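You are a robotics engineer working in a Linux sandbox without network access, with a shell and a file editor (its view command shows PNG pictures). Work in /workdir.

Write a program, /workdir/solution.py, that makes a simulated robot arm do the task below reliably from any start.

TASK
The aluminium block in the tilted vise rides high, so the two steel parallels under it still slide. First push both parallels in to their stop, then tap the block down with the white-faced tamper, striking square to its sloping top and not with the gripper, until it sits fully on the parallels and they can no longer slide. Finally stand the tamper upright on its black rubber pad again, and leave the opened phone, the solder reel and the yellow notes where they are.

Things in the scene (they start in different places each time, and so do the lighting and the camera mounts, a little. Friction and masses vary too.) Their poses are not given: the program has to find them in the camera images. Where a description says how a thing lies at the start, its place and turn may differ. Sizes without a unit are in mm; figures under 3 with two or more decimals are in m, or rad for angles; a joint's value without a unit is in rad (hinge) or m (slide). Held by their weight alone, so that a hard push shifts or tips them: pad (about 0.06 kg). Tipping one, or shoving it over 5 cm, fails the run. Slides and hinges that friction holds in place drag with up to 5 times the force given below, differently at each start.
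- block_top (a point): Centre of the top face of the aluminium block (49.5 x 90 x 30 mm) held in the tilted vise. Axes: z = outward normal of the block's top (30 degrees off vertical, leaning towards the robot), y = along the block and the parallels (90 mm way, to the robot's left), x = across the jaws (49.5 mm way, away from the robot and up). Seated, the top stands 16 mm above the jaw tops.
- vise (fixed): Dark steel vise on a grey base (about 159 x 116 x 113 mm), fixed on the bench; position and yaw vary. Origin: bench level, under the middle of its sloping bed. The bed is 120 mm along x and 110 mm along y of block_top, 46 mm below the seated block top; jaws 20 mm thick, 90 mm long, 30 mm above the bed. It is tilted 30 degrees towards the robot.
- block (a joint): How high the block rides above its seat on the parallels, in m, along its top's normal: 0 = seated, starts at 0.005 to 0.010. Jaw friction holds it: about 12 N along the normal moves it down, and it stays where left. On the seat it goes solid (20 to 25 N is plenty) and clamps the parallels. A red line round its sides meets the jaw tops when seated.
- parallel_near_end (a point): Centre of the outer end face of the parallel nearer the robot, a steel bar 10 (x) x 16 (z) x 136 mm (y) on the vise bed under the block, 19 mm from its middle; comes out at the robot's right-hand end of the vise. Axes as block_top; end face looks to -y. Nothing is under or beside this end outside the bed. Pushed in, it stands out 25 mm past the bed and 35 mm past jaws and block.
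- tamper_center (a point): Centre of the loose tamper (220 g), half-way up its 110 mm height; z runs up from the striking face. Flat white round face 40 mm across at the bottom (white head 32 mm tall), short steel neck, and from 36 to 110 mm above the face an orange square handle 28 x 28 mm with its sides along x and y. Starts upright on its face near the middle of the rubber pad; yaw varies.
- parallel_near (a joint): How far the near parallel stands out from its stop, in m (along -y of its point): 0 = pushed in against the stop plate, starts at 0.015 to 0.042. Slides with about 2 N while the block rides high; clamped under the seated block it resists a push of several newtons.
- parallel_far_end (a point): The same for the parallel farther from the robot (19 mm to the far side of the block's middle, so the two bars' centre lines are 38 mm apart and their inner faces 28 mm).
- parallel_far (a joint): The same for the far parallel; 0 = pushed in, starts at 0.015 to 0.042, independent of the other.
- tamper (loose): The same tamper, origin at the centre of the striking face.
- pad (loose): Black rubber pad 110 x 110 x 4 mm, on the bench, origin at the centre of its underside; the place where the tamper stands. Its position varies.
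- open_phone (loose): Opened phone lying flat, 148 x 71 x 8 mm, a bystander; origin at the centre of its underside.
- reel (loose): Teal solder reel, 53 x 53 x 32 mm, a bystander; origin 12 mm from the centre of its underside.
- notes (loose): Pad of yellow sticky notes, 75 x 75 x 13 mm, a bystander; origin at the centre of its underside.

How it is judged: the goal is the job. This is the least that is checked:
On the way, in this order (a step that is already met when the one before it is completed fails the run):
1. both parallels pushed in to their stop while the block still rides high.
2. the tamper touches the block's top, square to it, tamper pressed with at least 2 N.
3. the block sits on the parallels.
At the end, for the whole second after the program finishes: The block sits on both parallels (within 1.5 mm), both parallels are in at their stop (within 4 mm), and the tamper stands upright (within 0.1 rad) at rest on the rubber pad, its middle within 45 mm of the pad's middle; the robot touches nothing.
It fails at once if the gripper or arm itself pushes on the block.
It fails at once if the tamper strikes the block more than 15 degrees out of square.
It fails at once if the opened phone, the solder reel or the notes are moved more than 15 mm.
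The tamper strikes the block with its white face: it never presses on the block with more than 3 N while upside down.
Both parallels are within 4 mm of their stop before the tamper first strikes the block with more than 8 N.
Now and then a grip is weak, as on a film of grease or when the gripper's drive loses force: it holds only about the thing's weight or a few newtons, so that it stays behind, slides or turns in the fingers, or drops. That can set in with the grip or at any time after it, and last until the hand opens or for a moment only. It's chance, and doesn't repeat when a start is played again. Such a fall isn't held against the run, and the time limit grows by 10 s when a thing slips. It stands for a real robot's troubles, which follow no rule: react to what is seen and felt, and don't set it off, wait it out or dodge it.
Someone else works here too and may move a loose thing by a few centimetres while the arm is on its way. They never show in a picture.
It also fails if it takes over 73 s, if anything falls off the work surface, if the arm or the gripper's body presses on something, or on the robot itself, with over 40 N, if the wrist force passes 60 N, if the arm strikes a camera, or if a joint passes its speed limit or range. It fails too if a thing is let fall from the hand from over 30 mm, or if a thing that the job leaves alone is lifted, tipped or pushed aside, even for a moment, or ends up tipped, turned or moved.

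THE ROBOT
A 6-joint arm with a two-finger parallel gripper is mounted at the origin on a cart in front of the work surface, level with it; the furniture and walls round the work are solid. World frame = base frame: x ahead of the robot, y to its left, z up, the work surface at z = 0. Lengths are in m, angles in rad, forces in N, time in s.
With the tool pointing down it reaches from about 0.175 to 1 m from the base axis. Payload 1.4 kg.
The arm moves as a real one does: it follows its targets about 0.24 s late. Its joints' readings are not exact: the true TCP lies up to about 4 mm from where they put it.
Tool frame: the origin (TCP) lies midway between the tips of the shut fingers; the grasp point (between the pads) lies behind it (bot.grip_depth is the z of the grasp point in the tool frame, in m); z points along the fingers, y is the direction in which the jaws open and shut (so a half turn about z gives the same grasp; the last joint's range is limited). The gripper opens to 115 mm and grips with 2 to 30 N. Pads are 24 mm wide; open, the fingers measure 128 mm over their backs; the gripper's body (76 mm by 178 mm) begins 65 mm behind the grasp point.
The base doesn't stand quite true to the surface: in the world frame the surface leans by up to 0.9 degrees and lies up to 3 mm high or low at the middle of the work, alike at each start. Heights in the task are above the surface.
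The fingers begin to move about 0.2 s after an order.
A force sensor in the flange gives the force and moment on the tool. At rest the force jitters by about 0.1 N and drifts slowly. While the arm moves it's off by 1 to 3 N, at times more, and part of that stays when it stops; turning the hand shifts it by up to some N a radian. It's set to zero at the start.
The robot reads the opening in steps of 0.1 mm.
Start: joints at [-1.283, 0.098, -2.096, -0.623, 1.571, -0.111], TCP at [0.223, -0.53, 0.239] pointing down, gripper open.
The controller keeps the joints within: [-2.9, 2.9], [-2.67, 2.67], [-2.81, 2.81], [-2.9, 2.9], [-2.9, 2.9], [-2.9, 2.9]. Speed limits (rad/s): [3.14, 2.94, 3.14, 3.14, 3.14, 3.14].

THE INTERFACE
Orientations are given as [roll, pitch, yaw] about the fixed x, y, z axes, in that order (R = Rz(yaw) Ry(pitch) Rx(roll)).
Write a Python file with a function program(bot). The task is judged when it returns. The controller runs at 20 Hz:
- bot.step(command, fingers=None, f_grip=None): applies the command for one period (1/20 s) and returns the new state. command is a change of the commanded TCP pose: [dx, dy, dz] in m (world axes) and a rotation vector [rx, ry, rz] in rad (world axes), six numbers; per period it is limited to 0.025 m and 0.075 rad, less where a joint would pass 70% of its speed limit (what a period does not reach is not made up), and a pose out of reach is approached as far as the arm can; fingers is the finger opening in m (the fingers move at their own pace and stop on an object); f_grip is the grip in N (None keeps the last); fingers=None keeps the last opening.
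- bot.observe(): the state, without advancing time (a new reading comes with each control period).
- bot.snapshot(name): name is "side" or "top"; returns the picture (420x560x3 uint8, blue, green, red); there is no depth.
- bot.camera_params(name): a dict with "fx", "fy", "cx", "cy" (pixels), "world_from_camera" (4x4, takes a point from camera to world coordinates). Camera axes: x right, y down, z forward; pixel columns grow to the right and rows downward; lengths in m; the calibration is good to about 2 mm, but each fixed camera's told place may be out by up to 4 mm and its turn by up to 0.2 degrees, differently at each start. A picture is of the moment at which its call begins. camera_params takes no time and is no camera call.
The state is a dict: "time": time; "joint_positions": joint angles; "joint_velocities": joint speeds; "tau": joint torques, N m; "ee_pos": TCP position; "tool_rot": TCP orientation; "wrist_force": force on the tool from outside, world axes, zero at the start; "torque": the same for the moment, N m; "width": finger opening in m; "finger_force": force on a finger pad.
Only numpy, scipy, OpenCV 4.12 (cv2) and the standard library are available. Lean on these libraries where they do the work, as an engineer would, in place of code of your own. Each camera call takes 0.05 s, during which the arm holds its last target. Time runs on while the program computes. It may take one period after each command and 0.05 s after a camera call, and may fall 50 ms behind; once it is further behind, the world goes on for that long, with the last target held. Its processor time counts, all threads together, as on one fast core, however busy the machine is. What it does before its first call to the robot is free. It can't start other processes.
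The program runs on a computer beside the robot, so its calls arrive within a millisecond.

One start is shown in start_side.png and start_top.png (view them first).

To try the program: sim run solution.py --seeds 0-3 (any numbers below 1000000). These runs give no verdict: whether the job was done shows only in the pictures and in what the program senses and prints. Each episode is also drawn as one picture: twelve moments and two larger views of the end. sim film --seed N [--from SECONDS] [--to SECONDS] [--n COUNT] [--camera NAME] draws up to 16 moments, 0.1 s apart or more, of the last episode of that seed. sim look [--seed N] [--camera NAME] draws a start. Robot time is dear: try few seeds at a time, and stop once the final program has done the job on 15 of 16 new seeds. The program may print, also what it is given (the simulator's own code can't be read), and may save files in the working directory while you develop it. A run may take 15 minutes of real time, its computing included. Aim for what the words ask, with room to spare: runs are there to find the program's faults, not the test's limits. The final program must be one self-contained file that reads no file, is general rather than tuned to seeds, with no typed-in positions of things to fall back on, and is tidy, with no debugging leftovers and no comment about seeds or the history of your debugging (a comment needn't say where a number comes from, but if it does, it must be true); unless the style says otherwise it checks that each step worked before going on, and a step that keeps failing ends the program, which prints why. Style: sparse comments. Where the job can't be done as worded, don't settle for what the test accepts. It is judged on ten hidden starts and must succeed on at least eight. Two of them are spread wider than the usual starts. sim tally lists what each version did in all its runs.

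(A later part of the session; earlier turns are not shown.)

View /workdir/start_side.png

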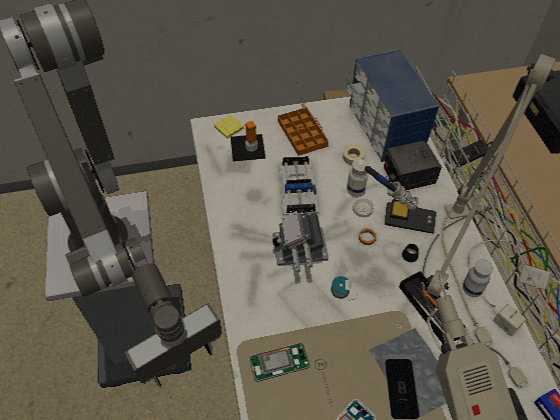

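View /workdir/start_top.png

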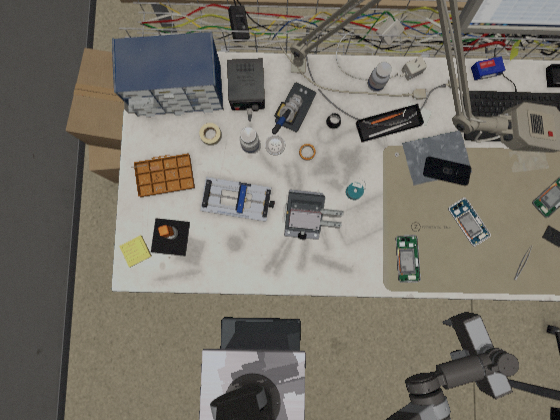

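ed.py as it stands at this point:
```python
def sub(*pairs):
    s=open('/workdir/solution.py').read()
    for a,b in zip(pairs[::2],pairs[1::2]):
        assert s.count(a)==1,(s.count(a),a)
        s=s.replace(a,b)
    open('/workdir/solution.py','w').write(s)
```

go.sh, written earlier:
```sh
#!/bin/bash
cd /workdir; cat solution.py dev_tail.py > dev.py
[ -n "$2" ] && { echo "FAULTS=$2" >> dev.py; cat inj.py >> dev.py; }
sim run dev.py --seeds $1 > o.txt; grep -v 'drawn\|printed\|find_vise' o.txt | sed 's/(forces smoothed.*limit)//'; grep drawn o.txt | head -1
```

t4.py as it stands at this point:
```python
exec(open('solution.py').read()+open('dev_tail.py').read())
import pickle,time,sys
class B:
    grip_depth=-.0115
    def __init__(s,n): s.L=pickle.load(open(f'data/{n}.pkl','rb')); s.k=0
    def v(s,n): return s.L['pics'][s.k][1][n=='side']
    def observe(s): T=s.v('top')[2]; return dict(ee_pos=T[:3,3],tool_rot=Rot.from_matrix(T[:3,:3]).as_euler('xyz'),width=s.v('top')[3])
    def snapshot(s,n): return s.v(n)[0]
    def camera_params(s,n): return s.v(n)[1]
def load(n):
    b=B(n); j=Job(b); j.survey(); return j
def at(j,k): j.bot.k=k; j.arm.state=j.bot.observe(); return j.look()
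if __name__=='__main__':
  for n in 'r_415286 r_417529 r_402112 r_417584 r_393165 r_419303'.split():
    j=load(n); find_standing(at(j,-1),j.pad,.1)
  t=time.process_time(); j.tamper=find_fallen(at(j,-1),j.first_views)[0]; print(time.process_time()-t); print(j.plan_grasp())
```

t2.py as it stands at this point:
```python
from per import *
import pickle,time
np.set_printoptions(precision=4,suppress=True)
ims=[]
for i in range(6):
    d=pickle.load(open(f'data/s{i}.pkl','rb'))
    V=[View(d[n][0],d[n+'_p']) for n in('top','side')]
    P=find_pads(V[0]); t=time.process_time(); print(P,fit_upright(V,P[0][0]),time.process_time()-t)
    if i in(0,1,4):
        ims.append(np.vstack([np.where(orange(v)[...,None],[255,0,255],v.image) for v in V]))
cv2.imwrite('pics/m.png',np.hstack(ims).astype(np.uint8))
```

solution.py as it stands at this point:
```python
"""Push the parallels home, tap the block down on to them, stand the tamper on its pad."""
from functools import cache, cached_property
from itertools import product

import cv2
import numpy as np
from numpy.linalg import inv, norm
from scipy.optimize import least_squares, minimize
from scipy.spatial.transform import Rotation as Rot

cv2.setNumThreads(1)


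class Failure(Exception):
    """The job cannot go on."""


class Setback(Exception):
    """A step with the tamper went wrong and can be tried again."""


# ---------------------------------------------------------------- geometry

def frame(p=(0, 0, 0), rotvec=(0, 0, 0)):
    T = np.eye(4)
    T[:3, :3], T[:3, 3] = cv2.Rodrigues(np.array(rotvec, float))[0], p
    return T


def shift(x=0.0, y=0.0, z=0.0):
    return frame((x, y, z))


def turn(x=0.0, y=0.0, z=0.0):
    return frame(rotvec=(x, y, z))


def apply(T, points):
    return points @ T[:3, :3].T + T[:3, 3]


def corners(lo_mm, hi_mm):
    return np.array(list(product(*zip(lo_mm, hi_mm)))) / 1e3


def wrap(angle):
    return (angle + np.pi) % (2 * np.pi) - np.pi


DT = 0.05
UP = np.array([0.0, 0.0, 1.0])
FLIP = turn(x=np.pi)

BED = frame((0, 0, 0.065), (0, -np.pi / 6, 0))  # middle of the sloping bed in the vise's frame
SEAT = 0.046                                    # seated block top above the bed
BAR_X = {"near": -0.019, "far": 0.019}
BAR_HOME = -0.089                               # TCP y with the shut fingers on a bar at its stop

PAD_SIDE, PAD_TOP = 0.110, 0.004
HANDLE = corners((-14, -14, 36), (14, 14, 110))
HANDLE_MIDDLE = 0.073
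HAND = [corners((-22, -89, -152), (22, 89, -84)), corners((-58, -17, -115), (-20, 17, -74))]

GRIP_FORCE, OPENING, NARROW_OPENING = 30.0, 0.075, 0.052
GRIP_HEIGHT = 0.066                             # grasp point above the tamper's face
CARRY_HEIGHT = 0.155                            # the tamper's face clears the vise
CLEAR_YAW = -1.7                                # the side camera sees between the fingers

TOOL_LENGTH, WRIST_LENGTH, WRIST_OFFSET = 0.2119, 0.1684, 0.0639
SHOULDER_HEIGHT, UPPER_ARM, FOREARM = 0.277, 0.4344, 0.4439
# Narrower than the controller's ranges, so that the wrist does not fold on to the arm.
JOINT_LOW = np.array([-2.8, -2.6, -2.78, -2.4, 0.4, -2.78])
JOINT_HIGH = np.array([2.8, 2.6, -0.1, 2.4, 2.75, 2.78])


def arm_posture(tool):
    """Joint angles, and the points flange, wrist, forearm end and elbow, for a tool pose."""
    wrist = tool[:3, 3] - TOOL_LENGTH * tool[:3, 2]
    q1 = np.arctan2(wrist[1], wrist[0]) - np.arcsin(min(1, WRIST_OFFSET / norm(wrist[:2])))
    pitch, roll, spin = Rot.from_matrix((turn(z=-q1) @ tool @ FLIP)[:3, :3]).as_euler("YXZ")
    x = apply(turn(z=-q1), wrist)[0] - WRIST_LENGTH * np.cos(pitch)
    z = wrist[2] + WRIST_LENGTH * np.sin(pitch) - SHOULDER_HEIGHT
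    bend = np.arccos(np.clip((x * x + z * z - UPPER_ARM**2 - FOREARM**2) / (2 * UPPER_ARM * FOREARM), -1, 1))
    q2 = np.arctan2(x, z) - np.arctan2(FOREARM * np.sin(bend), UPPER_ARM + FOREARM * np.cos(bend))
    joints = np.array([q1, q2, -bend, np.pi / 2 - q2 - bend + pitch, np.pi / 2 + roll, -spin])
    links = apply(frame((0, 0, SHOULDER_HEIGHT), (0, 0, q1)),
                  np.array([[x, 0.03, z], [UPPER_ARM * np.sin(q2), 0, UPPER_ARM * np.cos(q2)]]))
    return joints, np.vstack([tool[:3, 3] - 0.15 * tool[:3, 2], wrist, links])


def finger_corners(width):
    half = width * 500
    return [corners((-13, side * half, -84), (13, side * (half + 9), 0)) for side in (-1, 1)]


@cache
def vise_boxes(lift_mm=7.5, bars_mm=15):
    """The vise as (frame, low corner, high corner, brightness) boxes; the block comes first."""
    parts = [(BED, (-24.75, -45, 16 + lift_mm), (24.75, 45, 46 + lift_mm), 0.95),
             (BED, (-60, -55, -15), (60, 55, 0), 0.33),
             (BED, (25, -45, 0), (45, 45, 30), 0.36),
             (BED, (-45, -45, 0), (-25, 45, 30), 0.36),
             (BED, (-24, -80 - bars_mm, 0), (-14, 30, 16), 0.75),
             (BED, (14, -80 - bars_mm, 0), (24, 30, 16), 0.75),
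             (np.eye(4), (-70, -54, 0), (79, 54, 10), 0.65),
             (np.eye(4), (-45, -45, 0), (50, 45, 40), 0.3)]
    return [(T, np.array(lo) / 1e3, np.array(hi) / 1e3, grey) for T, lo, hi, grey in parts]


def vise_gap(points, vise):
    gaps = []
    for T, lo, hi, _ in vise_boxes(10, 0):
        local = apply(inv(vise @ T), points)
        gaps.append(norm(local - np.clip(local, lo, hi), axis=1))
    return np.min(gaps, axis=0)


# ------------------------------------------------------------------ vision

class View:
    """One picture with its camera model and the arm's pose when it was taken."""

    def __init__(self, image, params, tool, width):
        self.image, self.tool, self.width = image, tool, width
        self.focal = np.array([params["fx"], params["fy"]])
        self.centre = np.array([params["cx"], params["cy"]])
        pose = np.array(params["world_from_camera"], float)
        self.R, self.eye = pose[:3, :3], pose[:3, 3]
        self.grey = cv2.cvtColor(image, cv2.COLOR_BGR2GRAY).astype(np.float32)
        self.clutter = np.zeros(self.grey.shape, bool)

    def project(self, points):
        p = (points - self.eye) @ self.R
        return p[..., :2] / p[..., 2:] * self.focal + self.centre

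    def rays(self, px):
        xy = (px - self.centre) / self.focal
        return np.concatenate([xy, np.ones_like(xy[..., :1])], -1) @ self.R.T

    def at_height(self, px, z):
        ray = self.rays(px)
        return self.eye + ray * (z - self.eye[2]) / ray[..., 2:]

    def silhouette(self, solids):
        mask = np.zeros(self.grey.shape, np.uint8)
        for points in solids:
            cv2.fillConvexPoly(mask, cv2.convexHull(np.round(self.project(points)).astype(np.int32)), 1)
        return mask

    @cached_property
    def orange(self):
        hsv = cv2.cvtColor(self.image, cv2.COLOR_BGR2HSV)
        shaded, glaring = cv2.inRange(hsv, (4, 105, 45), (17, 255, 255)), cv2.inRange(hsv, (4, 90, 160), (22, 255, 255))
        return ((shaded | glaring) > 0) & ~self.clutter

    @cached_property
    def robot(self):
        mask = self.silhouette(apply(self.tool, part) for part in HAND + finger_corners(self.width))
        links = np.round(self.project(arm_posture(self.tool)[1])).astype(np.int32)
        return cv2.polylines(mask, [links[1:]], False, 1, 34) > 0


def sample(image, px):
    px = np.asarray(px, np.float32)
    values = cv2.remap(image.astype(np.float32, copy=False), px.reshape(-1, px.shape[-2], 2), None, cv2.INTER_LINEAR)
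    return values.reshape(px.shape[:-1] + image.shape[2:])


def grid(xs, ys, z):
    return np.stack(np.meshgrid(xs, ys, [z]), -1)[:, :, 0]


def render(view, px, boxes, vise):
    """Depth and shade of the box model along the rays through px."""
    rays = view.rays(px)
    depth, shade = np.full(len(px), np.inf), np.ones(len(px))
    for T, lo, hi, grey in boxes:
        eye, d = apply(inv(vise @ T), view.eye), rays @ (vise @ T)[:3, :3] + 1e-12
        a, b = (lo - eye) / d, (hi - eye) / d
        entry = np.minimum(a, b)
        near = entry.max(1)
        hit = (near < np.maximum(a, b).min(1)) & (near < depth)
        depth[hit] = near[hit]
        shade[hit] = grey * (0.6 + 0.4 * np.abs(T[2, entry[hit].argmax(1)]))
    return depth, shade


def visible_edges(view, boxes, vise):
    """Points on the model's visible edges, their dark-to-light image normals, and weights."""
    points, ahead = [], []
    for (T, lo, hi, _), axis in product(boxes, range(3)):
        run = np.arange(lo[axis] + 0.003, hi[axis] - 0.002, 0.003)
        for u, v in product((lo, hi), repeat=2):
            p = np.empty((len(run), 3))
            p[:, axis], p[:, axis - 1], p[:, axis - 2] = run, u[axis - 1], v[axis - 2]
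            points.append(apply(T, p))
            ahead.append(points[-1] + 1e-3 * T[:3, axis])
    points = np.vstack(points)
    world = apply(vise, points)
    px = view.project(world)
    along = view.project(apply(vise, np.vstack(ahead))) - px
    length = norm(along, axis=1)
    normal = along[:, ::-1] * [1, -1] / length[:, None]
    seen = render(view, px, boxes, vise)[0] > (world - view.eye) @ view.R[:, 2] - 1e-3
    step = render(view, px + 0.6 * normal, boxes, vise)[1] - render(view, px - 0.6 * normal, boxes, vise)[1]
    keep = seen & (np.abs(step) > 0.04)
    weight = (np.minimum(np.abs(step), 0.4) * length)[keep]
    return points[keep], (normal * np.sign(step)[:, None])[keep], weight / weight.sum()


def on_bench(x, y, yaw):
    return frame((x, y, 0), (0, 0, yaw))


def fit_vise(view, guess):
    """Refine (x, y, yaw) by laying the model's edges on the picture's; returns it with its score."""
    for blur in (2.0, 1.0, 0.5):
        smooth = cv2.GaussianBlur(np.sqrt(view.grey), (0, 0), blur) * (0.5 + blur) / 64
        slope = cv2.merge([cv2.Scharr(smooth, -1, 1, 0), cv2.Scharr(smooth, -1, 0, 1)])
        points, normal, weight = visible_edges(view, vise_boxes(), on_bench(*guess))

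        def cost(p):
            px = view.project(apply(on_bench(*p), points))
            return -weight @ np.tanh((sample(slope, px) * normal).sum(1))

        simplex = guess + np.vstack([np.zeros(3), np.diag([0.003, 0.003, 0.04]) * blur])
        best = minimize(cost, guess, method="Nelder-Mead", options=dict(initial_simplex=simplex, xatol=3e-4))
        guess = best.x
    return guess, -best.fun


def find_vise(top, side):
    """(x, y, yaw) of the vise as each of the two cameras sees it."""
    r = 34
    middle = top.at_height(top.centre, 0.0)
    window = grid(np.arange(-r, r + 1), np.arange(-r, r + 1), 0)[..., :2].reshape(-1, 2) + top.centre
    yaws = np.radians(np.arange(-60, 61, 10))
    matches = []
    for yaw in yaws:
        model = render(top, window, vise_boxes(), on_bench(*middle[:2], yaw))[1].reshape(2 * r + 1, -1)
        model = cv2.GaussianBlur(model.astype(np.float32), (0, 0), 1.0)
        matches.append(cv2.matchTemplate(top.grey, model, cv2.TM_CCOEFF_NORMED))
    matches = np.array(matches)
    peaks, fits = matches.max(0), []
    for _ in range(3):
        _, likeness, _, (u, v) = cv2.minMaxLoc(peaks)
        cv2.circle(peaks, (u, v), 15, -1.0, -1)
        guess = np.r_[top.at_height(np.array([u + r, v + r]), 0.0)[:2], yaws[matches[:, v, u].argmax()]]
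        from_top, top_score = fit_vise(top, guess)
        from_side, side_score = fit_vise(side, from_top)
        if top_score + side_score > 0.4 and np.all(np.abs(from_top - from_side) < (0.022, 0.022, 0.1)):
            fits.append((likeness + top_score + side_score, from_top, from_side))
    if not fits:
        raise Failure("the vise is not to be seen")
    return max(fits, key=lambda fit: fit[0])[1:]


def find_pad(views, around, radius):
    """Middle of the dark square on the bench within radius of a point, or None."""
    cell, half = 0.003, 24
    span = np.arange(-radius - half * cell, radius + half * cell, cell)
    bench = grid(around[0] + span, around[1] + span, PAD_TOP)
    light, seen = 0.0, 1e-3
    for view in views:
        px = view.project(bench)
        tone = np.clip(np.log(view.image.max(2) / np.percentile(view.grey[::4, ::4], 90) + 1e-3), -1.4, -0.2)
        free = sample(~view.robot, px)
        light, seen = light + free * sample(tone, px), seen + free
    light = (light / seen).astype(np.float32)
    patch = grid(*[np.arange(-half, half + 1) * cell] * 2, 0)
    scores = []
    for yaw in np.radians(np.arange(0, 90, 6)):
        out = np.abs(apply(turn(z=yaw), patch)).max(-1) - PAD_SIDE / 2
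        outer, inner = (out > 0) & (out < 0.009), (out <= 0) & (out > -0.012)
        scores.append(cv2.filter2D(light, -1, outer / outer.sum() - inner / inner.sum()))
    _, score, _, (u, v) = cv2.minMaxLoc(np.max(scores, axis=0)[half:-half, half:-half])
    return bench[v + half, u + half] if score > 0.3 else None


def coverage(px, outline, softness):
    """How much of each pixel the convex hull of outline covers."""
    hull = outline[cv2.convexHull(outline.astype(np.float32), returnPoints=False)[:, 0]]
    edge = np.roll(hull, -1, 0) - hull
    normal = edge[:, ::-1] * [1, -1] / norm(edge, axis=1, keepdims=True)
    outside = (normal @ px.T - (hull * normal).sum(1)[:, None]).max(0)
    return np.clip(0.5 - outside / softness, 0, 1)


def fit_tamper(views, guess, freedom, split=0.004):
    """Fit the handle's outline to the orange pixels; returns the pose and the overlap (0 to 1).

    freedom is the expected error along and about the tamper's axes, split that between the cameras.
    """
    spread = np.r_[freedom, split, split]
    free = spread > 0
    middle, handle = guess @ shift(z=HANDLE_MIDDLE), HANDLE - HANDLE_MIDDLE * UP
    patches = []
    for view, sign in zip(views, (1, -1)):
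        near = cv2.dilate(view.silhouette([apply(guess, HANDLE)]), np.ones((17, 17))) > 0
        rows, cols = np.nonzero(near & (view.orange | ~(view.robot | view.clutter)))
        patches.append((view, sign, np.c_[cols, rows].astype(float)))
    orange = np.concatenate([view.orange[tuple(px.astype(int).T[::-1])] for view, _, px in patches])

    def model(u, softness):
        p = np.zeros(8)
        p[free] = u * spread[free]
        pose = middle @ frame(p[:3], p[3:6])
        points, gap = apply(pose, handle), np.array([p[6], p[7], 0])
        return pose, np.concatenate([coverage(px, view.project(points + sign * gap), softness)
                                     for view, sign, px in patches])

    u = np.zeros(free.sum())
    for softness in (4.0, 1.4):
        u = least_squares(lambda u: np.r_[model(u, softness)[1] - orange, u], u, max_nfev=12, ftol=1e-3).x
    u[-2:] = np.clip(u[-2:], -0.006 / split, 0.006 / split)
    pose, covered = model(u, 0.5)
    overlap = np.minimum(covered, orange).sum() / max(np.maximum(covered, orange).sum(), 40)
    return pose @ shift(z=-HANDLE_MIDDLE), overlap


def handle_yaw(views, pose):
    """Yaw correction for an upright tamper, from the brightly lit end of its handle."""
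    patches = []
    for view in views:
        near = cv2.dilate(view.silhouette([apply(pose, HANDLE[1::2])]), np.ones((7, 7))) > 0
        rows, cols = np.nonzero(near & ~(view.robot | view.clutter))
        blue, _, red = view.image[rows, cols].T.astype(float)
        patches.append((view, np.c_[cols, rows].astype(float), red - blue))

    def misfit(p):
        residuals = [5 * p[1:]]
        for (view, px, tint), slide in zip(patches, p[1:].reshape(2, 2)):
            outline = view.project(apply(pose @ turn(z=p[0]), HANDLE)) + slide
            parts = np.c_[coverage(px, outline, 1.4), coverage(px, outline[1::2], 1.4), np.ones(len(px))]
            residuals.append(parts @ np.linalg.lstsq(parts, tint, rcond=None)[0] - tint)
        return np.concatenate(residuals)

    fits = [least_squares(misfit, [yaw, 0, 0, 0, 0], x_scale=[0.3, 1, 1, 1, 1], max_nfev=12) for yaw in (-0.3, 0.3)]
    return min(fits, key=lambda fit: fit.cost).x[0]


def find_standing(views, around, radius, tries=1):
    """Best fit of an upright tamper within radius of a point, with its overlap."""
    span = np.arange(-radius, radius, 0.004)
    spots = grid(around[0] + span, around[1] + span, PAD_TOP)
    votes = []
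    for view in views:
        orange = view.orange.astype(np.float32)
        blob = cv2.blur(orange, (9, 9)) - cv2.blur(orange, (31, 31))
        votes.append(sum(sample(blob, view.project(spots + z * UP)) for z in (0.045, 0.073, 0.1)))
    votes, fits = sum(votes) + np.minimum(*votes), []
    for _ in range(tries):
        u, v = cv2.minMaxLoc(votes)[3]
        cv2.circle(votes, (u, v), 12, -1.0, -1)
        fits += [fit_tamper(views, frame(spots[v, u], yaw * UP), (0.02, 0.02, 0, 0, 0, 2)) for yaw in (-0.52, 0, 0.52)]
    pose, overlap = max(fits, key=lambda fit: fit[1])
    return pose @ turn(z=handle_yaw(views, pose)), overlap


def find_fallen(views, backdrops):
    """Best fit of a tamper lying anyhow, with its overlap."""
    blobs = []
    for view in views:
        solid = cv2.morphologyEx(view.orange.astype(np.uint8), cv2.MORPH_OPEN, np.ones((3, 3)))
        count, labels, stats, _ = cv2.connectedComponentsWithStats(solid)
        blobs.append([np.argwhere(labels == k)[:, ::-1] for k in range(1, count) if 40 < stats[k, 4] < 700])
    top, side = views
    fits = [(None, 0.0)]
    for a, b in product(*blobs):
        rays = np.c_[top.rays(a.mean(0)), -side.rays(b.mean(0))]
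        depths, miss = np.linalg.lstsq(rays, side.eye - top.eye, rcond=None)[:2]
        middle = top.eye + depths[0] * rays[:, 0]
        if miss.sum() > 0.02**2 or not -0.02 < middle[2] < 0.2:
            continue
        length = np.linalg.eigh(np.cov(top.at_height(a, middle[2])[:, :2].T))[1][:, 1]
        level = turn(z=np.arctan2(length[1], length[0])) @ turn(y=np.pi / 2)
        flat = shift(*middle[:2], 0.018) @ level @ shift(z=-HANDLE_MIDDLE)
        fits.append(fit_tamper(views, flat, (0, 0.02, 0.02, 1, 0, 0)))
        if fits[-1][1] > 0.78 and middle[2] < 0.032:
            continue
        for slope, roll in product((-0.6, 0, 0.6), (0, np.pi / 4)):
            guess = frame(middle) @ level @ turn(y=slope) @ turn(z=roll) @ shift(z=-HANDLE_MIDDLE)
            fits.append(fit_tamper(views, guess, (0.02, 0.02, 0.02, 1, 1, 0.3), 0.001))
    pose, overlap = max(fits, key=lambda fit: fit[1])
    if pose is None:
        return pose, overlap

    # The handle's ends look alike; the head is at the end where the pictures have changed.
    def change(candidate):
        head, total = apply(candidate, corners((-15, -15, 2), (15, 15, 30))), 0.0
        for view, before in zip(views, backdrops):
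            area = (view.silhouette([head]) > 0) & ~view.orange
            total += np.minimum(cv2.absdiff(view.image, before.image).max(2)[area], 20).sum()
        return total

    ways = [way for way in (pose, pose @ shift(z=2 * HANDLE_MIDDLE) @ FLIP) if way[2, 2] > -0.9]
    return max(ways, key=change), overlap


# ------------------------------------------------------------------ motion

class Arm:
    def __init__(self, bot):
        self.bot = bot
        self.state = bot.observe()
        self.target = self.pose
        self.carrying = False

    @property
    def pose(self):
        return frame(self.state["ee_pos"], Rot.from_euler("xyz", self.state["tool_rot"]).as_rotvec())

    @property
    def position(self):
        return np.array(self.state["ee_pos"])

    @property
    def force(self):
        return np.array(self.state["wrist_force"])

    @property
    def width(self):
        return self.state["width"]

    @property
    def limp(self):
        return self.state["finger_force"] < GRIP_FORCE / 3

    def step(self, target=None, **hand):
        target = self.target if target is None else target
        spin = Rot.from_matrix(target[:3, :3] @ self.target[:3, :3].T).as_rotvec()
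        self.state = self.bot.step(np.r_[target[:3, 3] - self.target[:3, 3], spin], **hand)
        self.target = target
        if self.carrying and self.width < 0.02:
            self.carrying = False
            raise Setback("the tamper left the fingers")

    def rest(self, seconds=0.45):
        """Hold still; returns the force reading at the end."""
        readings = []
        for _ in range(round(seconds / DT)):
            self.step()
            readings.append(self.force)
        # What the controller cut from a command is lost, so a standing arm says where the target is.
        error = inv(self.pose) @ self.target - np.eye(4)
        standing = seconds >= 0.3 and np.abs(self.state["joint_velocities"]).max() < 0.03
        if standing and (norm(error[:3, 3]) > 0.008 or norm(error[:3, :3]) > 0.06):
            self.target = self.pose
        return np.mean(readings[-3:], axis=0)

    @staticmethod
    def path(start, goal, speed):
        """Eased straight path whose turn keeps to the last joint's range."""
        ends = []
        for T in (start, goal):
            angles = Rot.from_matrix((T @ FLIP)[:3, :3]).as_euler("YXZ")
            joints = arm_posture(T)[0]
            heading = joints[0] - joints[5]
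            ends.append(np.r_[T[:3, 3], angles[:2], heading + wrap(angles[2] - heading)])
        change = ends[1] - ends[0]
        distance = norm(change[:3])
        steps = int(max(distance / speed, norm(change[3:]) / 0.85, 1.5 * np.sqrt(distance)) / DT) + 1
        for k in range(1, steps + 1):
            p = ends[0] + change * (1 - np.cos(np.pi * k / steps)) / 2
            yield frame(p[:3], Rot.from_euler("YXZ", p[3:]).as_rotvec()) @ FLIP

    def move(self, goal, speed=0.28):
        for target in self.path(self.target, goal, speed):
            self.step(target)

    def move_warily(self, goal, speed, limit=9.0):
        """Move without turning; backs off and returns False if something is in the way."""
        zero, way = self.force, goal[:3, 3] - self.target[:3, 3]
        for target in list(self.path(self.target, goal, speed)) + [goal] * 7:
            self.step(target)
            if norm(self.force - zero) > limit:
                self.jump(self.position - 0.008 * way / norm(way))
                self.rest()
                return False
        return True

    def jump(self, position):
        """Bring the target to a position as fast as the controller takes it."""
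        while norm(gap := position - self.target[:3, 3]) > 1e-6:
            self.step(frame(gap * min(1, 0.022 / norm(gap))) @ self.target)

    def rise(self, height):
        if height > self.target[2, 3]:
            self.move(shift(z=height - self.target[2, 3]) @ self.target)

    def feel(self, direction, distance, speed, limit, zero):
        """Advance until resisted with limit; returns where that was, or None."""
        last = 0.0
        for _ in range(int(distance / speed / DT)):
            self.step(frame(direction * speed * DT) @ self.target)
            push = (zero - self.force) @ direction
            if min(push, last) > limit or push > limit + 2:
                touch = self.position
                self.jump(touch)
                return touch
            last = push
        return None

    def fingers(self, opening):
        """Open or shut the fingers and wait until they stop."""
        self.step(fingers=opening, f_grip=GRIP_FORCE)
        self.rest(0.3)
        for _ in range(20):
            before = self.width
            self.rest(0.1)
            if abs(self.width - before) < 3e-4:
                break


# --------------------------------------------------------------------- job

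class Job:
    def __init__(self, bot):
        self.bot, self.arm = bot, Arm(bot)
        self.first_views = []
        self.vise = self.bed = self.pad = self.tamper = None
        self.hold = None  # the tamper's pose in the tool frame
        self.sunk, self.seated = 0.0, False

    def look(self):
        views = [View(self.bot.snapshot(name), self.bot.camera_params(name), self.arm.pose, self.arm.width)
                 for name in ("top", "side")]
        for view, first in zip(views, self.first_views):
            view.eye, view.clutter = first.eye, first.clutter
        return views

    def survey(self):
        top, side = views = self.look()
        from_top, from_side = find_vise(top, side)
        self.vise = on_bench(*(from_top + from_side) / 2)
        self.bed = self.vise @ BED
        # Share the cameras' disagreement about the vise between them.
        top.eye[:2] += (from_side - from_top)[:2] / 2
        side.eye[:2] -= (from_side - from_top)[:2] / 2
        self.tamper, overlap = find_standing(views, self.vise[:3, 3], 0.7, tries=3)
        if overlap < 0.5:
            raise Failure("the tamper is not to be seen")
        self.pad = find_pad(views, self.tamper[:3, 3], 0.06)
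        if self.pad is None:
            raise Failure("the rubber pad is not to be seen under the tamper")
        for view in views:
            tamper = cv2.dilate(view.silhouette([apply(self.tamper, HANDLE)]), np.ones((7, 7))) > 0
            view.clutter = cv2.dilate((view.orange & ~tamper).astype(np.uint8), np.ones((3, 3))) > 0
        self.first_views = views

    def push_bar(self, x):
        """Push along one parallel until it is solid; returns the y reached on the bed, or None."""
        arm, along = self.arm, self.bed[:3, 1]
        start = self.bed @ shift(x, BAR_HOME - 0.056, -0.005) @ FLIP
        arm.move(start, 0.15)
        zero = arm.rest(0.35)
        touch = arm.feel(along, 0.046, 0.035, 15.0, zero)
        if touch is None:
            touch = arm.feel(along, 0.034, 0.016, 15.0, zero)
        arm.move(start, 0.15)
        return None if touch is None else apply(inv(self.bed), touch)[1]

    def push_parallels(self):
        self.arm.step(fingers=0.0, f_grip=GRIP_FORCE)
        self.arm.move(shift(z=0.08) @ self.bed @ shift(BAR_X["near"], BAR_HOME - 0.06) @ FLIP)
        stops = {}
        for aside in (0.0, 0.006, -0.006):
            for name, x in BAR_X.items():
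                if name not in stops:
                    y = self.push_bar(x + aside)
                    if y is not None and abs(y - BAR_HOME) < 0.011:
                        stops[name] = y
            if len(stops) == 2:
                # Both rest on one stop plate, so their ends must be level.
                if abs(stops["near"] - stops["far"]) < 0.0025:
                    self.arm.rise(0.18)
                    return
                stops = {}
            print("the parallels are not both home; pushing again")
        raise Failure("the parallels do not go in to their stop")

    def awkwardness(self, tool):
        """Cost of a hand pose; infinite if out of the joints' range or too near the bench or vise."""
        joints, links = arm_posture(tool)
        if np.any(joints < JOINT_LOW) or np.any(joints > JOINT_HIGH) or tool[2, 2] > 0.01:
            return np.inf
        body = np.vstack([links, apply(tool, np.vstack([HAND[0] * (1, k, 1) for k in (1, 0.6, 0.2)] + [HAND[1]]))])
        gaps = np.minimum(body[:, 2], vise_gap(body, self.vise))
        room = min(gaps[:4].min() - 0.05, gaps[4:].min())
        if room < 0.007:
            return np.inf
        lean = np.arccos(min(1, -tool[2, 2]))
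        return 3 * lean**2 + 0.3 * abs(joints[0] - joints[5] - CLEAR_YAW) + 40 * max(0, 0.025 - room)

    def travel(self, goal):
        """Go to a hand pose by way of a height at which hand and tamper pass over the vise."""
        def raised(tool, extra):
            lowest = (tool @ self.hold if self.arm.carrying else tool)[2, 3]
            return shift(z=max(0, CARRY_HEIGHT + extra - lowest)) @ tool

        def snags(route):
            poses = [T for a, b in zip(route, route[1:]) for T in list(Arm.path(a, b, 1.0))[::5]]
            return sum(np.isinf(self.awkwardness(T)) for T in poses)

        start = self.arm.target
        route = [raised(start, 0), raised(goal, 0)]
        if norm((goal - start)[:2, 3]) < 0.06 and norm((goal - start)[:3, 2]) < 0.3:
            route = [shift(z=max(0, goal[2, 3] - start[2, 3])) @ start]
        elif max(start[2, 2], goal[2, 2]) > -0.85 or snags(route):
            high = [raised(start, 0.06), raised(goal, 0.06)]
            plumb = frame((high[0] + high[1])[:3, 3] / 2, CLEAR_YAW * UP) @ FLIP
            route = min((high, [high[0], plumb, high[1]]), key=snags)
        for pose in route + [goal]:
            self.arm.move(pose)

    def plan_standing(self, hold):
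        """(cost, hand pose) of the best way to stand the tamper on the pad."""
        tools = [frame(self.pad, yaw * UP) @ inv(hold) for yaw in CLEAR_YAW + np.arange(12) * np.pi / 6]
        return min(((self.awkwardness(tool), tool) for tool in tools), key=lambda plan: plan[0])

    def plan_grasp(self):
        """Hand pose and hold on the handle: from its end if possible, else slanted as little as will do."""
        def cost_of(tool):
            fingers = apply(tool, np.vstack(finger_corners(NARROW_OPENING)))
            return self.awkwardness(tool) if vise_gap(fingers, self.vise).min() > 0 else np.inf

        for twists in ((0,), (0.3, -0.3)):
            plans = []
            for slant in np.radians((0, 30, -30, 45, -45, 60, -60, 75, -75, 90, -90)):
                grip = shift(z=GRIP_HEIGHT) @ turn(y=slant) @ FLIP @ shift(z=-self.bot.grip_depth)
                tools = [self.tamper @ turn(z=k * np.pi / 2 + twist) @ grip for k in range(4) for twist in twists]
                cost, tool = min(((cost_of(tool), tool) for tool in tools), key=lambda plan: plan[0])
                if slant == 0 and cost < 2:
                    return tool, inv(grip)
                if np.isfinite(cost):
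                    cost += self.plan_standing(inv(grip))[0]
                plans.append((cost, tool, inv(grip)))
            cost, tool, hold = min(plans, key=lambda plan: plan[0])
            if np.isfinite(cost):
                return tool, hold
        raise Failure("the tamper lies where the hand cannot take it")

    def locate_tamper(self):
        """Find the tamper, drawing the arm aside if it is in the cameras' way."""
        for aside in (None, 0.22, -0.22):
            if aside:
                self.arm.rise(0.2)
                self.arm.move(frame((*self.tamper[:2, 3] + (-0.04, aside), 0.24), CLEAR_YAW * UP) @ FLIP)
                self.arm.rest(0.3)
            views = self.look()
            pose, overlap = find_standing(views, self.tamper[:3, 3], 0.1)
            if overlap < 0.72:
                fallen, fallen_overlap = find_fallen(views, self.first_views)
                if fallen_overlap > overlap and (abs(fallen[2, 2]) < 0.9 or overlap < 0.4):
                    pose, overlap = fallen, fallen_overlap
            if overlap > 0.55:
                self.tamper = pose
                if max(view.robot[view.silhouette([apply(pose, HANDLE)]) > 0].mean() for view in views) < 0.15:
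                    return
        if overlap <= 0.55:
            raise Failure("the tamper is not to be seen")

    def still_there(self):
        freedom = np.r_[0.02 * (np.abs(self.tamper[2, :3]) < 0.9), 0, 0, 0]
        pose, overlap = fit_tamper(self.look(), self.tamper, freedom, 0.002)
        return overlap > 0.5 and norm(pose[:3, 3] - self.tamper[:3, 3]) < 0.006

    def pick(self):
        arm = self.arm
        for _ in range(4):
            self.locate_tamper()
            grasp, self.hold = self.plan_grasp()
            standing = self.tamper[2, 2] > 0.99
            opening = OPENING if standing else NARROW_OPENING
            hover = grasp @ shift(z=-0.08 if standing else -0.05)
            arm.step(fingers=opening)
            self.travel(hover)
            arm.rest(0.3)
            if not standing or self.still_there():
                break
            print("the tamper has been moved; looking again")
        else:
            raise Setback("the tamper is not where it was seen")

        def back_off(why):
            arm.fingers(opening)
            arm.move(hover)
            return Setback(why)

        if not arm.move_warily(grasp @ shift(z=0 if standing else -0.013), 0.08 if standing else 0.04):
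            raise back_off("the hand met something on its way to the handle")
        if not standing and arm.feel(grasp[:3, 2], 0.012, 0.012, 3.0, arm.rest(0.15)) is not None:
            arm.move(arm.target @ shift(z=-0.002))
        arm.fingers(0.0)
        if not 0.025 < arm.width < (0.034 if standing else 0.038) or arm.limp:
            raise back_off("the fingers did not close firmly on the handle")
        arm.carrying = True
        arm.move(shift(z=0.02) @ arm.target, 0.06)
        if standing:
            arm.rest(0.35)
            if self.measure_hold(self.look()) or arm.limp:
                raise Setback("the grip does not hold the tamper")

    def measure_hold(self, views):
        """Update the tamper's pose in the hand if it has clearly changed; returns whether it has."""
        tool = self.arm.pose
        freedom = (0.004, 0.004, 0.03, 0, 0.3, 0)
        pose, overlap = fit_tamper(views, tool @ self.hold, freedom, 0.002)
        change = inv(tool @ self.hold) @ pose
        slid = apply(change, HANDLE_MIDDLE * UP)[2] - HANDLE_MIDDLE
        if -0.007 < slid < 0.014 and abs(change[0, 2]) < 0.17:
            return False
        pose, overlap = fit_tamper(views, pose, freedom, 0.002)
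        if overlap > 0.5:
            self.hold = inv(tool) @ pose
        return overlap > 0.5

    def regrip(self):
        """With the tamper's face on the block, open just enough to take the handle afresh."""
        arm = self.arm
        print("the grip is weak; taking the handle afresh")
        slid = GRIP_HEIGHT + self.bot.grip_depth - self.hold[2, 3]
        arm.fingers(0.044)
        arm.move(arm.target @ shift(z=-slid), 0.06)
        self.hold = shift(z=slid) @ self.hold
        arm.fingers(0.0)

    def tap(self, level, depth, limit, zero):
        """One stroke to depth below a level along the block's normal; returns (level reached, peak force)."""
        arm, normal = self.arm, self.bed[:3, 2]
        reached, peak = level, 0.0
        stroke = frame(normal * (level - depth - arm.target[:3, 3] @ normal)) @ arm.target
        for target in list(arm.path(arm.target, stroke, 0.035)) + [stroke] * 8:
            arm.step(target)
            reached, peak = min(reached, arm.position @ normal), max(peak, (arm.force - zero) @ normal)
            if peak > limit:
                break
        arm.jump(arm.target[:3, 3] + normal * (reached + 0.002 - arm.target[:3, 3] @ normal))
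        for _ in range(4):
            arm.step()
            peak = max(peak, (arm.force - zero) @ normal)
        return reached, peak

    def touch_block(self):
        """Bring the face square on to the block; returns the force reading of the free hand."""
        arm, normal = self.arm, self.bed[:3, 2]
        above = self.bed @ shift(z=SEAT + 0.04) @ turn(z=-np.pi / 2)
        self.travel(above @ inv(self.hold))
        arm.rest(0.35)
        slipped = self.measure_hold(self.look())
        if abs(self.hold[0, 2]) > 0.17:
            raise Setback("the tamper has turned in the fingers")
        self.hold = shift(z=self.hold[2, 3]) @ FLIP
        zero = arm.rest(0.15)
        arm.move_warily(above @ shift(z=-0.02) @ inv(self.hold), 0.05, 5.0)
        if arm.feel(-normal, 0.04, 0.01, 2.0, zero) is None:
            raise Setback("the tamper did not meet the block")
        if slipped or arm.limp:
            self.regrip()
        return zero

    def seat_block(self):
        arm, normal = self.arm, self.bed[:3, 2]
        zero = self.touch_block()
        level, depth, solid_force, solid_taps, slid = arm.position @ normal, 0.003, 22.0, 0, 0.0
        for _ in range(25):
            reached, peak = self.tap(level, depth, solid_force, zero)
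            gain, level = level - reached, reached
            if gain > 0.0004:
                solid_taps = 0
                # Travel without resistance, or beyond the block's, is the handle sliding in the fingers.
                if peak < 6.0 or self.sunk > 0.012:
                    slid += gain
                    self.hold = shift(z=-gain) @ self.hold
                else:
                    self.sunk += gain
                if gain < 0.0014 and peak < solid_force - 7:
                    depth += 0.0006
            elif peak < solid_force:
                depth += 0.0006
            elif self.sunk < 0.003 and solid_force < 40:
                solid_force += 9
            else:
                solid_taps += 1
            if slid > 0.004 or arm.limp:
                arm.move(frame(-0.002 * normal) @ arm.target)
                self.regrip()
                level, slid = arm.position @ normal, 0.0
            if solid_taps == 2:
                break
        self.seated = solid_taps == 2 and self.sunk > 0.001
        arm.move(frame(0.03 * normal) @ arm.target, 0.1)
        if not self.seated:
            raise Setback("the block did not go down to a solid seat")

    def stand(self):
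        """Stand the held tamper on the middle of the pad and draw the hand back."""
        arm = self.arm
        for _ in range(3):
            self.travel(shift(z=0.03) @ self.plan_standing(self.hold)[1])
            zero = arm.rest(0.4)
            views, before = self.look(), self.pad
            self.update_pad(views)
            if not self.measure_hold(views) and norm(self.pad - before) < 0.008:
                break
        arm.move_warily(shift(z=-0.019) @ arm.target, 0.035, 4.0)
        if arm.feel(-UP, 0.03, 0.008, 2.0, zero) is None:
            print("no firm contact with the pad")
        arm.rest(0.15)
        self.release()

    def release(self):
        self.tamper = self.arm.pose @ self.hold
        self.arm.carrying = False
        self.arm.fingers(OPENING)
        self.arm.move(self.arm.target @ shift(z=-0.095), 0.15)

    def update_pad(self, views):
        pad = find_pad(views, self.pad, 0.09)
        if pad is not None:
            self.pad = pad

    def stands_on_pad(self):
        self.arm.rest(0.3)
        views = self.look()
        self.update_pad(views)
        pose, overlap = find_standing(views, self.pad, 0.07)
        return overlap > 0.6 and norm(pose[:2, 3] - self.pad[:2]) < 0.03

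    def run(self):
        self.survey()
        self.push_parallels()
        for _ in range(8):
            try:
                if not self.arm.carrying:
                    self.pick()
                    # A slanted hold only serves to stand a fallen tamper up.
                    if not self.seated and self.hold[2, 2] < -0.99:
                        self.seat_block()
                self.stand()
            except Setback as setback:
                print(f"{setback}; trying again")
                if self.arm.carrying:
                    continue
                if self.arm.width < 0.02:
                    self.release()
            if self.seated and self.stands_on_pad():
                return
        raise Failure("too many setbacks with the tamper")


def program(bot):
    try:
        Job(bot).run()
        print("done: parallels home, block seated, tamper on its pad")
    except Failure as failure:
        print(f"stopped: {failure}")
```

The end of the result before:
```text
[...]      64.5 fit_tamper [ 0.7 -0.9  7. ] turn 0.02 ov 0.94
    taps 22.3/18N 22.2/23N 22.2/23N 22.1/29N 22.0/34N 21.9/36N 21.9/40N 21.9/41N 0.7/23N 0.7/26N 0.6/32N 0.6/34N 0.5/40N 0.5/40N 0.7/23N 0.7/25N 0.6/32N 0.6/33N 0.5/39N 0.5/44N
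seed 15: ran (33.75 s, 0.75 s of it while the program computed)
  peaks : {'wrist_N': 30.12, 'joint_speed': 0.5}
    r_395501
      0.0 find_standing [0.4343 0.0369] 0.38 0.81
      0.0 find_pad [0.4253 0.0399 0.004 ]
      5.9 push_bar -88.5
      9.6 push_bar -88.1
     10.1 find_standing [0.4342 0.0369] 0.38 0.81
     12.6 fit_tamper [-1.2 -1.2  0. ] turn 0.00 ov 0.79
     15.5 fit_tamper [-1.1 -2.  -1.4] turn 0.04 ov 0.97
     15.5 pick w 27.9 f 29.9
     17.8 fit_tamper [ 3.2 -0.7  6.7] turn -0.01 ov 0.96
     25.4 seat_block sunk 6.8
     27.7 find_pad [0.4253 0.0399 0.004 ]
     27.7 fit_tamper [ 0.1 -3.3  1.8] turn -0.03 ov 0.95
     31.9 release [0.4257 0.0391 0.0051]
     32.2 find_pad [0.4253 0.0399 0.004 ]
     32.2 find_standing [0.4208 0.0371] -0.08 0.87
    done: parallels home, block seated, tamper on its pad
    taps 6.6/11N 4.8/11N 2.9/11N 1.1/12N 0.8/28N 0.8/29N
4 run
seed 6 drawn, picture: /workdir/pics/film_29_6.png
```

```bash
cd /workdir; cat > t6.py <<'E'
import glob,os
exec(open('t4.py').read().split("if __name")[0].replace("+open('dev_tail.py').read()",""))
def block_lift(view, vise):
    pose=on_bench(*fit_vise(view,np.r_[vise[:2,3],np.arctan2(vise[1,0],vise[0,0])])[0])@BED
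    heights=np.arange(.018,.046,.0005)
    pts=np.stack(np.meshgrid([.025],np.linspace(-.038,.038,40),heights,indexing='ij'),-1)[0]
    b,g,r=sample(view.image,view.project(apply(pose,pts))).mean(0).T
    return heights[np.argmax(r-g)]*1e3, heights[np.argmax(np.gradient(r))]*1e3,(r-g).max()-np.median(r-g)
ims=[]
for f in sorted(glob.glob('data/r_*')):
    n=os.path.basename(f)[:-4]; j=load(n); v=at(j,-1)[1]; print(n,np.round(block_lift(j.first_views[1],j.vise),1),np.round(block_lift(v,j.vise),1))
    u=v.project(j.bed[:3,3]+[0,0,.03]); ims.append(np.vstack([cv2.resize(cv2.getRectSubPix(w.image,(51,51),tuple(np.round(u))),None,fx=6,fy=6,interpolation=2) for w in(j.first_views[1],v)]))
cv2.imwrite('pics/m.png',np.hstack(ims[:5]))
E
python3 t6.py
```

View /workdir/pics/m.png

```text
r_389491 [39.  28.5 12.2] [30.5 28.5  9.5]
r_392056 [35.5 27.5  6.7] [30.5 42.5  6.6]
r_393132 [36.  44.5  2.4] [33.  45.5  2.2]
r_393165 [37.  28.  12.5] [30.5 45.  13.6]
r_395102 [38.5 30.  18. ] [32.5 31.  19.7]
r_395501 [37.5 30.  21.6] [31.5 30.5 28.8]
r_398815 [39.  28.  14.9] [29.5 29.  17.1]
r_401828 [36.  29.5 11.8] [30.5 30.  11.9]
r_402112 [39.5 33.  25.2] [31.  33.5 25.8]
r_405633 [35.5 28.5  9.5] [30.  30.  11.3]
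r_415286 [42.  30.  19.7] [32.  31.  15.5]
r_416900 [35.  28.  15.1] [30.  28.5 16.5]
r_417529 [38.  28.5  4.2] [32.5 43.5  3.4]
r_417584 [37.  28.   5.8] [30. 43.  6.]
r_419303 [37. 29. 20.] [32.5 29.5 22.2]
r_419343 [39.  29.  23.2] [32.  30.  23.8]
```

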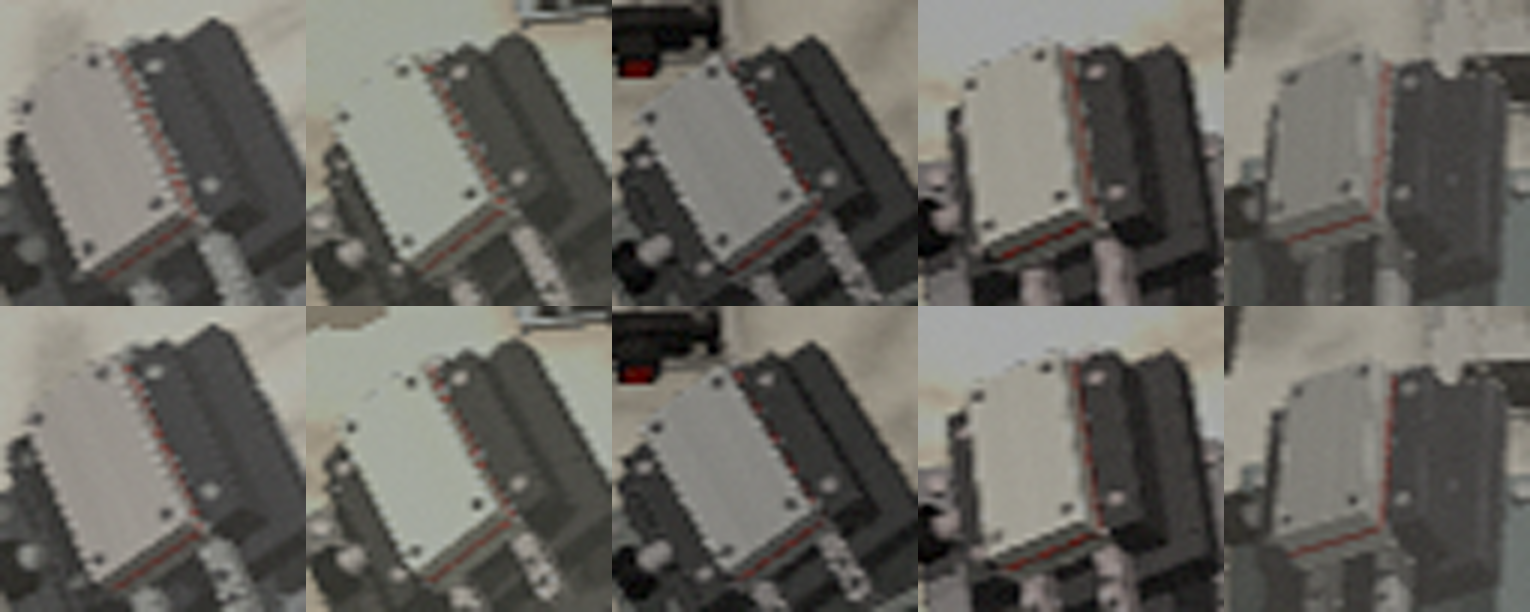

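```bash
cd /workdir; python3 - <<'E'
from ed import sub
s=open('solution.py').read()
def between(a,b): return s[s.index(a):s.index(b)]
sub('def find_pad(','''def red_line_height(side, bed):
    """Height above the bed of the red line across the block's end."""
    heights = np.arange(0.022, 0.048, 0.0005)
    face = np.stack(np.meshgrid(np.linspace(-0.02, 0.02, 30), [-0.045], heights), -1)[0]
    _, green, red = sample(side.image, side.project(apply(bed, face))).mean(0).T
    return heights[np.argmax(red - green)]


def find_pad(''',
between('    def seat_block(','    def stand('),'''    def seat_block(self):
        arm, normal = self.arm, self.bed[:3, 2]
        seat = self.bed[:3, 3] @ normal + SEAT
        zero = self.touch_block()
        level, depth, solid_force, solid_taps, slid = arm.position @ normal, 0.003, 22.0, 0, 0.0
        for _ in range(25):
            reached, peak = self.tap(level, depth, solid_force, zero)
            gain, level = level - reached, reached
            if gain > 0.0004:
                solid_taps = 0
                if peak > 7.5:
                    self.sunk += gain
                else:
                    slid += gain
            elif peak > solid_force and (self.sunk > 0.003 or peak > 38):
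                solid_taps += 1
            elif peak > solid_force:
                solid_force = 38.0  # it has hardly moved, so it may only be sticking
            if gain < 0.0014 and peak < solid_force - (7 if gain > 0.0004 else 0):
                depth += 0.0006
            if solid_taps == 2:
                self.seated = True
                break
            # Travel without resistance, or on past the seat, is the handle sliding in the fingers.
            overrun = seat + self.hold[2, 3] - level
            if slid > 0.004 or overrun > 0.008 or arm.limp:
                self.regrip(level, max(slid, overrun))
                level, slid = arm.position @ normal, 0.0
        overrun = seat + self.hold[2, 3] - level
        if abs(overrun) > 0.008 or arm.limp:
            self.regrip(level, overrun)
        arm.move(frame(0.03 * normal) @ arm.target, 0.1)
        if not self.seated:
            raise Setback("the block did not go down to a solid seat")

''',
between('    def regrip(','    def tap('),'''    def regrip(self, level, slid):
        """Rest the tamper on the block and take its handle afresh, making good the distance it slid."""
        arm = self.arm
        print("the grip is weak; taking the handle afresh")
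        reach = GRIP_HEIGHT + self.bot.grip_depth
        arm.move(self.at_level(level - 0.001))
        arm.fingers(0.044)
        arm.move(self.at_level(level - 0.001 + slid + reach - self.hold[2, 3]), 0.06)
        self.hold = shift(z=reach) @ FLIP
        arm.fingers(0.0)

    def at_level(self, level):
        """The present target, moved along the block's normal to a level."""
        normal = self.bed[:3, 2]
        return frame(normal * (level - self.arm.target[:3, 3] @ normal)) @ self.arm.target

''',
'frame(normal * (level - depth - arm.target[:3, 3] @ normal)) @ arm.target','self.at_level(level - depth)',
'arm.target[:3, 3] + normal * (reached + 0.002 - arm.target[:3, 3] @ normal)','self.at_level(reached + 0.002)[:3, 3]',
'''        if arm.feel(-normal, 0.04, 0.01, 2.0, zero) is None:
''','''        touch = arm.feel(-normal, 0.04, 0.01, 2.0, zero)
        if touch is None:
''',
'''            self.regrip()
        return zero''','''            self.regrip(touch @ normal, 0.0)
        return zero''',
'''            if self.seated and self.stands_on_pad():
                return
        raise Failure("too many setbacks with the tamper")
''','''            if self.seated and self.stands_on_pad():
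                break
        else:
            raise Failure("too many setbacks with the tamper")
        seen = red_line_height(self.first_views[1], self.bed) - red_line_height(self.look()[1], self.bed)
        if max(seen, self.sunk) < 0.003:
            raise Failure("the block feels solid but has not come down")
''')
E
echo "_w(None,'red_line_height',lambda a,r:round(r*1e3,1))" >> dev_tail.py
cat > t6.py <<'E'
import glob,os
exec(open('t4.py').read().split("if __name")[0].replace("+open('dev_tail.py').read()",""))
for f in sorted(glob.glob('data/r_*')):
    n=os.path.basename(f)[:-4]; j=load(n); v=at(j,-1)[1]; print(n,round(1e3*red_line_height(j.first_views[1],j.bed),1),round(1e3*red_line_height(v,j.bed),1),end=' | ')
E
python3 t6.py; echo; ./go.sh 0,3,9,13 "{'r_415286':('open',2.6,.8),'r_417584':('open',4.3,.9),'r_389491':('weak',.1,99,1),'r_416900':('open',1.1,.7)}"
```

```text
r_389491 40.0 31.0 | r_392056 39.5 32.0 | r_393132 38.0 31.5 | r_393165 38.0 31.5 | r_395102 38.0 31.5 | r_395501 39.0 32.0 | r_398815 40.5 31.5 | r_401828 38.0 32.0 | r_402112 38.5 31.0 | r_405633 38.0 31.5 | r_415286 41.0 31.0 | r_416900 38.0 33.0 | r_417529 39.5 31.0 | r_417584 39.5 32.0 | r_419303 39.5 31.5 | r_419343 40.0 32.5 | 
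seed 0: ran (25.51 s, 0.96 s of it while the program computed)
  peaks : {'wrist_N': 20.59, 'joint_speed': 0.51}
    r_415286
      0.0 find_standing [0.4703 0.2937] 0.25 0.86
      0.0 find_pad [0.4763 0.2757 0.004 ]
      5.9 push_bar -88.8
      9.5 push_bar -88.3
     10.0 find_standing [0.4704 0.2937] 0.27 0.86
     13.1 fit_tamper [0.4 0.9 0. ] turn 0.00 ov 0.85
     16.0 fit_tamper [-0.4 -0.9 -1.3] turn 0.08 ov 0.95
     16.0 pick w 28.8 f 28.7
     17.8 INJECT ('open', 2.6, 0.8)
     18.9 fit_tamper [-0.5 -0.  42.4] turn 0.06 ov 0.00
     18.9 fit_tamper [ 0. -0.  2.] turn -0.01 ov 0.00
    the tamper left the fingers; trying again
     20.7 release [ 0.4701 -0.1921  0.1418]
     20.7 find_standing [ 0.4899 -0.2397] -0.18 0.00
     20.7 find_fallen None 0.00
     21.9 find_standing [ 0.4546 -0.2353] 0.15 0.00
     21.9 find_fallen None 0.00
     24.0 find_standing [ 0.5059 -0.1604] -0.38 0.01
     24.0 find_fallen None 0.00
    stopped: the tamper is not to be seen
    taps 
seed 3: ran (45.31 s, 0.86 s of it while the program computed)
  peaks : {'wrist_N': 25.5, 'joint_speed': 0.59}
    r_417584
      0.0 find_standing [0.5089 0.1869] -0.16 0.84
      0.0 find_pad [0.4789 0.1689 0.004 ]
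      6.6 push_bar -83.8
     10.6 push_bar -83.7
     11.1 find_standing [0.5089 0.1869] -0.16 0.84
     14.0 fit_tamper [-0.6  0.8  0. ] turn 0.00 ov 0.87
     16.9 fit_tamper [  1.4  -0.  -20. ] turn 0.12 ov 0.96
     16.9 fit_tamper [ 0.6 -0.1  1. ] turn 0.01 ov 0.96
    the grip does not hold the tamper; trying again
     18.0 find_pad [0.4789 0.1689 0.004 ]
     18.0 fit_tamper [  1.   -0.3 -27.8] turn -0.01 ov 0.94
     18.0 fit_tamper [ 0.1 -0.   0.1] turn 0.00 ov 0.94
     18.8 find_pad [0.4789 0.1689 0.004 ]
     18.8 fit_tamper [-0.5  0.  -0.8] turn 0.03 ov 0.91
     20.4 INJECT ('open', 4.3, 0.9)
     22.3 release [0.4795 0.1678 0.0109]
     22.3 find_standing [0.4763 0.1587] -0.15 0.89
     23.3 fit_tamper [-0.2  1.   0. ] turn 0.00 ov 0.88
     26.2 fit_tamper [ 0.1 -0.4  0.4] turn 0.03 ov 0.94
     26.2 pick w 27.9 f 29.9
     28.5 fit_tamper [-2.7 -0.2  4.7] turn -0.02 ov 0.94
     36.8 seat_block sunk 7.4
     39.2 find_pad [0.4789 0.1689 0.004 ]
     39.2 fit_tamper [ 0.1 -0.2  2.7] turn 0.02 ov 0.97
     43.4 release [0.4796 0.1682 0.0052]
     43.7 find_pad [0.4789 0.1689 0.004 ]
     43.7 find_standing [0.4785 0.1691] -0.13 0.86
     43.7 red_line_height 39.5
     43.7 red_line_height 32.0
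    done: parallels home, block seated, tamper on its pad
    taps 8.5/12N 6.9/12N 5.2/12N 3.6/12N 2.0/12N 1.9/25N 1.9/25N
seed 9: ran (40.41 s, 0.76 s of it while the program computed)
  peaks : {'wrist_N': 34.24, 'joint_speed': 0.63}
    r_389491
      0.0 find_standing [0.4843 0.2723] -0.03 0.88
      0.0 find_pad [0.4663 0.2573 0.004 ]
      6.0 push_bar -91.9
      9.4 push_bar -91.7
      9.9 find_standing [0.4843 0.2724] -0.03 0.88
     13.3 fit_tamper [0.1 0.5 0. ] turn 0.00 ov 0.86
     15.4 INJECT ('weak', 0.1, 99, 1)
     16.1 fit_tamper [ 0.1 -2.4  2. ] turn 0.04 ov 0.94
     16.1 pick w 27.9 f 30.0
     19.5 fit_tamper [-1.2  0.6  3.8] turn 0.01 ov 0.96
    the grip is weak; taking the handle afresh
     30.9 seat_block sunk 9.5
     34.2 find_pad [0.4663 0.2573 0.004 ]
     34.2 fit_tamper [-0.1 -2.3  4.8] turn 0.03 ov 0.94
     38.5 release [0.4667 0.2566 0.0045]
     38.8 find_pad [0.4663 0.2573 0.004 ]
     38.8 find_standing [0.4644 0.26  ] 0.2 0.87
     38.8 red_line_height 40.0
     38.8 red_line_height 31.0
    done: parallels home, block seated, tamper on its pad
    taps 11.0/6N 9.6/7N 8.2/6N 11.1/11N 8.9/11N 6.7/11N 4.5/11N 3.0/18N 3.0/26N 2.9/27N
seed 13: ran (58.48 s, 0.98 s of it while the program computed)
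  peaks : {'wrist_N': 25.41, 'joint_speed': 0.62}
    r_416900
      0.0 find_standing [0.4586 0.2542] -0.36 0.86
      0.0 find_pad [0.4466 0.2422 0.004 ]
      6.1 push_bar -87.7
      9.8 push_bar -87.4
     10.3 find_standing [0.4588 0.2542] -0.36 0.86
     13.5 fit_tamper [-0.2  1.   0. ] turn 0.00 ov 0.86
     16.4 fit_tamper [ 0.2 -3.1  0.8] turn 0.06 ov 0.94
     16.4 pick w 28.2 f 29.3
     16.7 INJECT ('open', 1.1, 0.7)
    the tamper left the fingers; trying again
     19.4 release [0.4732 0.1563 0.1534]
     19.4 find_standing [0.5254 0.1394] -0.17 0.46
     19.4 find_fallen (array([0.5006, 0.2405, 0.018 ]), array([ 0.4185, -0.9082, -0.    ]), array([-1., -0.])) 0.87
     25.6 pick w 27.8 f 30.0
     29.3 find_pad [0.4466 0.2422 0.004 ]
     29.3 fit_tamper [ 2.4 -1.8 -5.4] turn 0.12 ov 0.92
     33.4 release [0.4469 0.2414 0.006 ]
     33.4 find_standing [0.4451 0.242 ] -0.12 0.86
     35.7 fit_tamper [-0.4  1.1  0. ] turn 0.00 ov 0.87
     38.6 fit_tamper [ 0.  -3.1  0.3] turn 0.07 ov 0.96
     38.6 pick w 27.9 f 29.8
     41.6 fit_tamper [-0.2 -1.2  4.8] turn 0.01 ov 0.96
     49.3 seat_block sunk 5.2
     52.3 find_pad [0.4466 0.2422 0.004 ]
     52.3 fit_tamper [-0.3 -2.1  1.2] turn 0.05 ov 0.96
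     56.6 release [0.4469 0.2415 0.0051]
     56.9 find_pad [0.4466 0.2422 0.004 ]
     56.9 find_standing [0.4445 0.2428] -0.24 0.89
     56.9 red_line_height 38.0
     56.9 red_line_height 33.0
    done: parallels home, block seated, tamper on its pad
    taps 6.8/11N 5.2/11N 3.5/11N 2.6/20N 2.5/25N 2.5/26N
4 run
seed 0 drawn, picture: /workdir/pics/film_33_0.png
```

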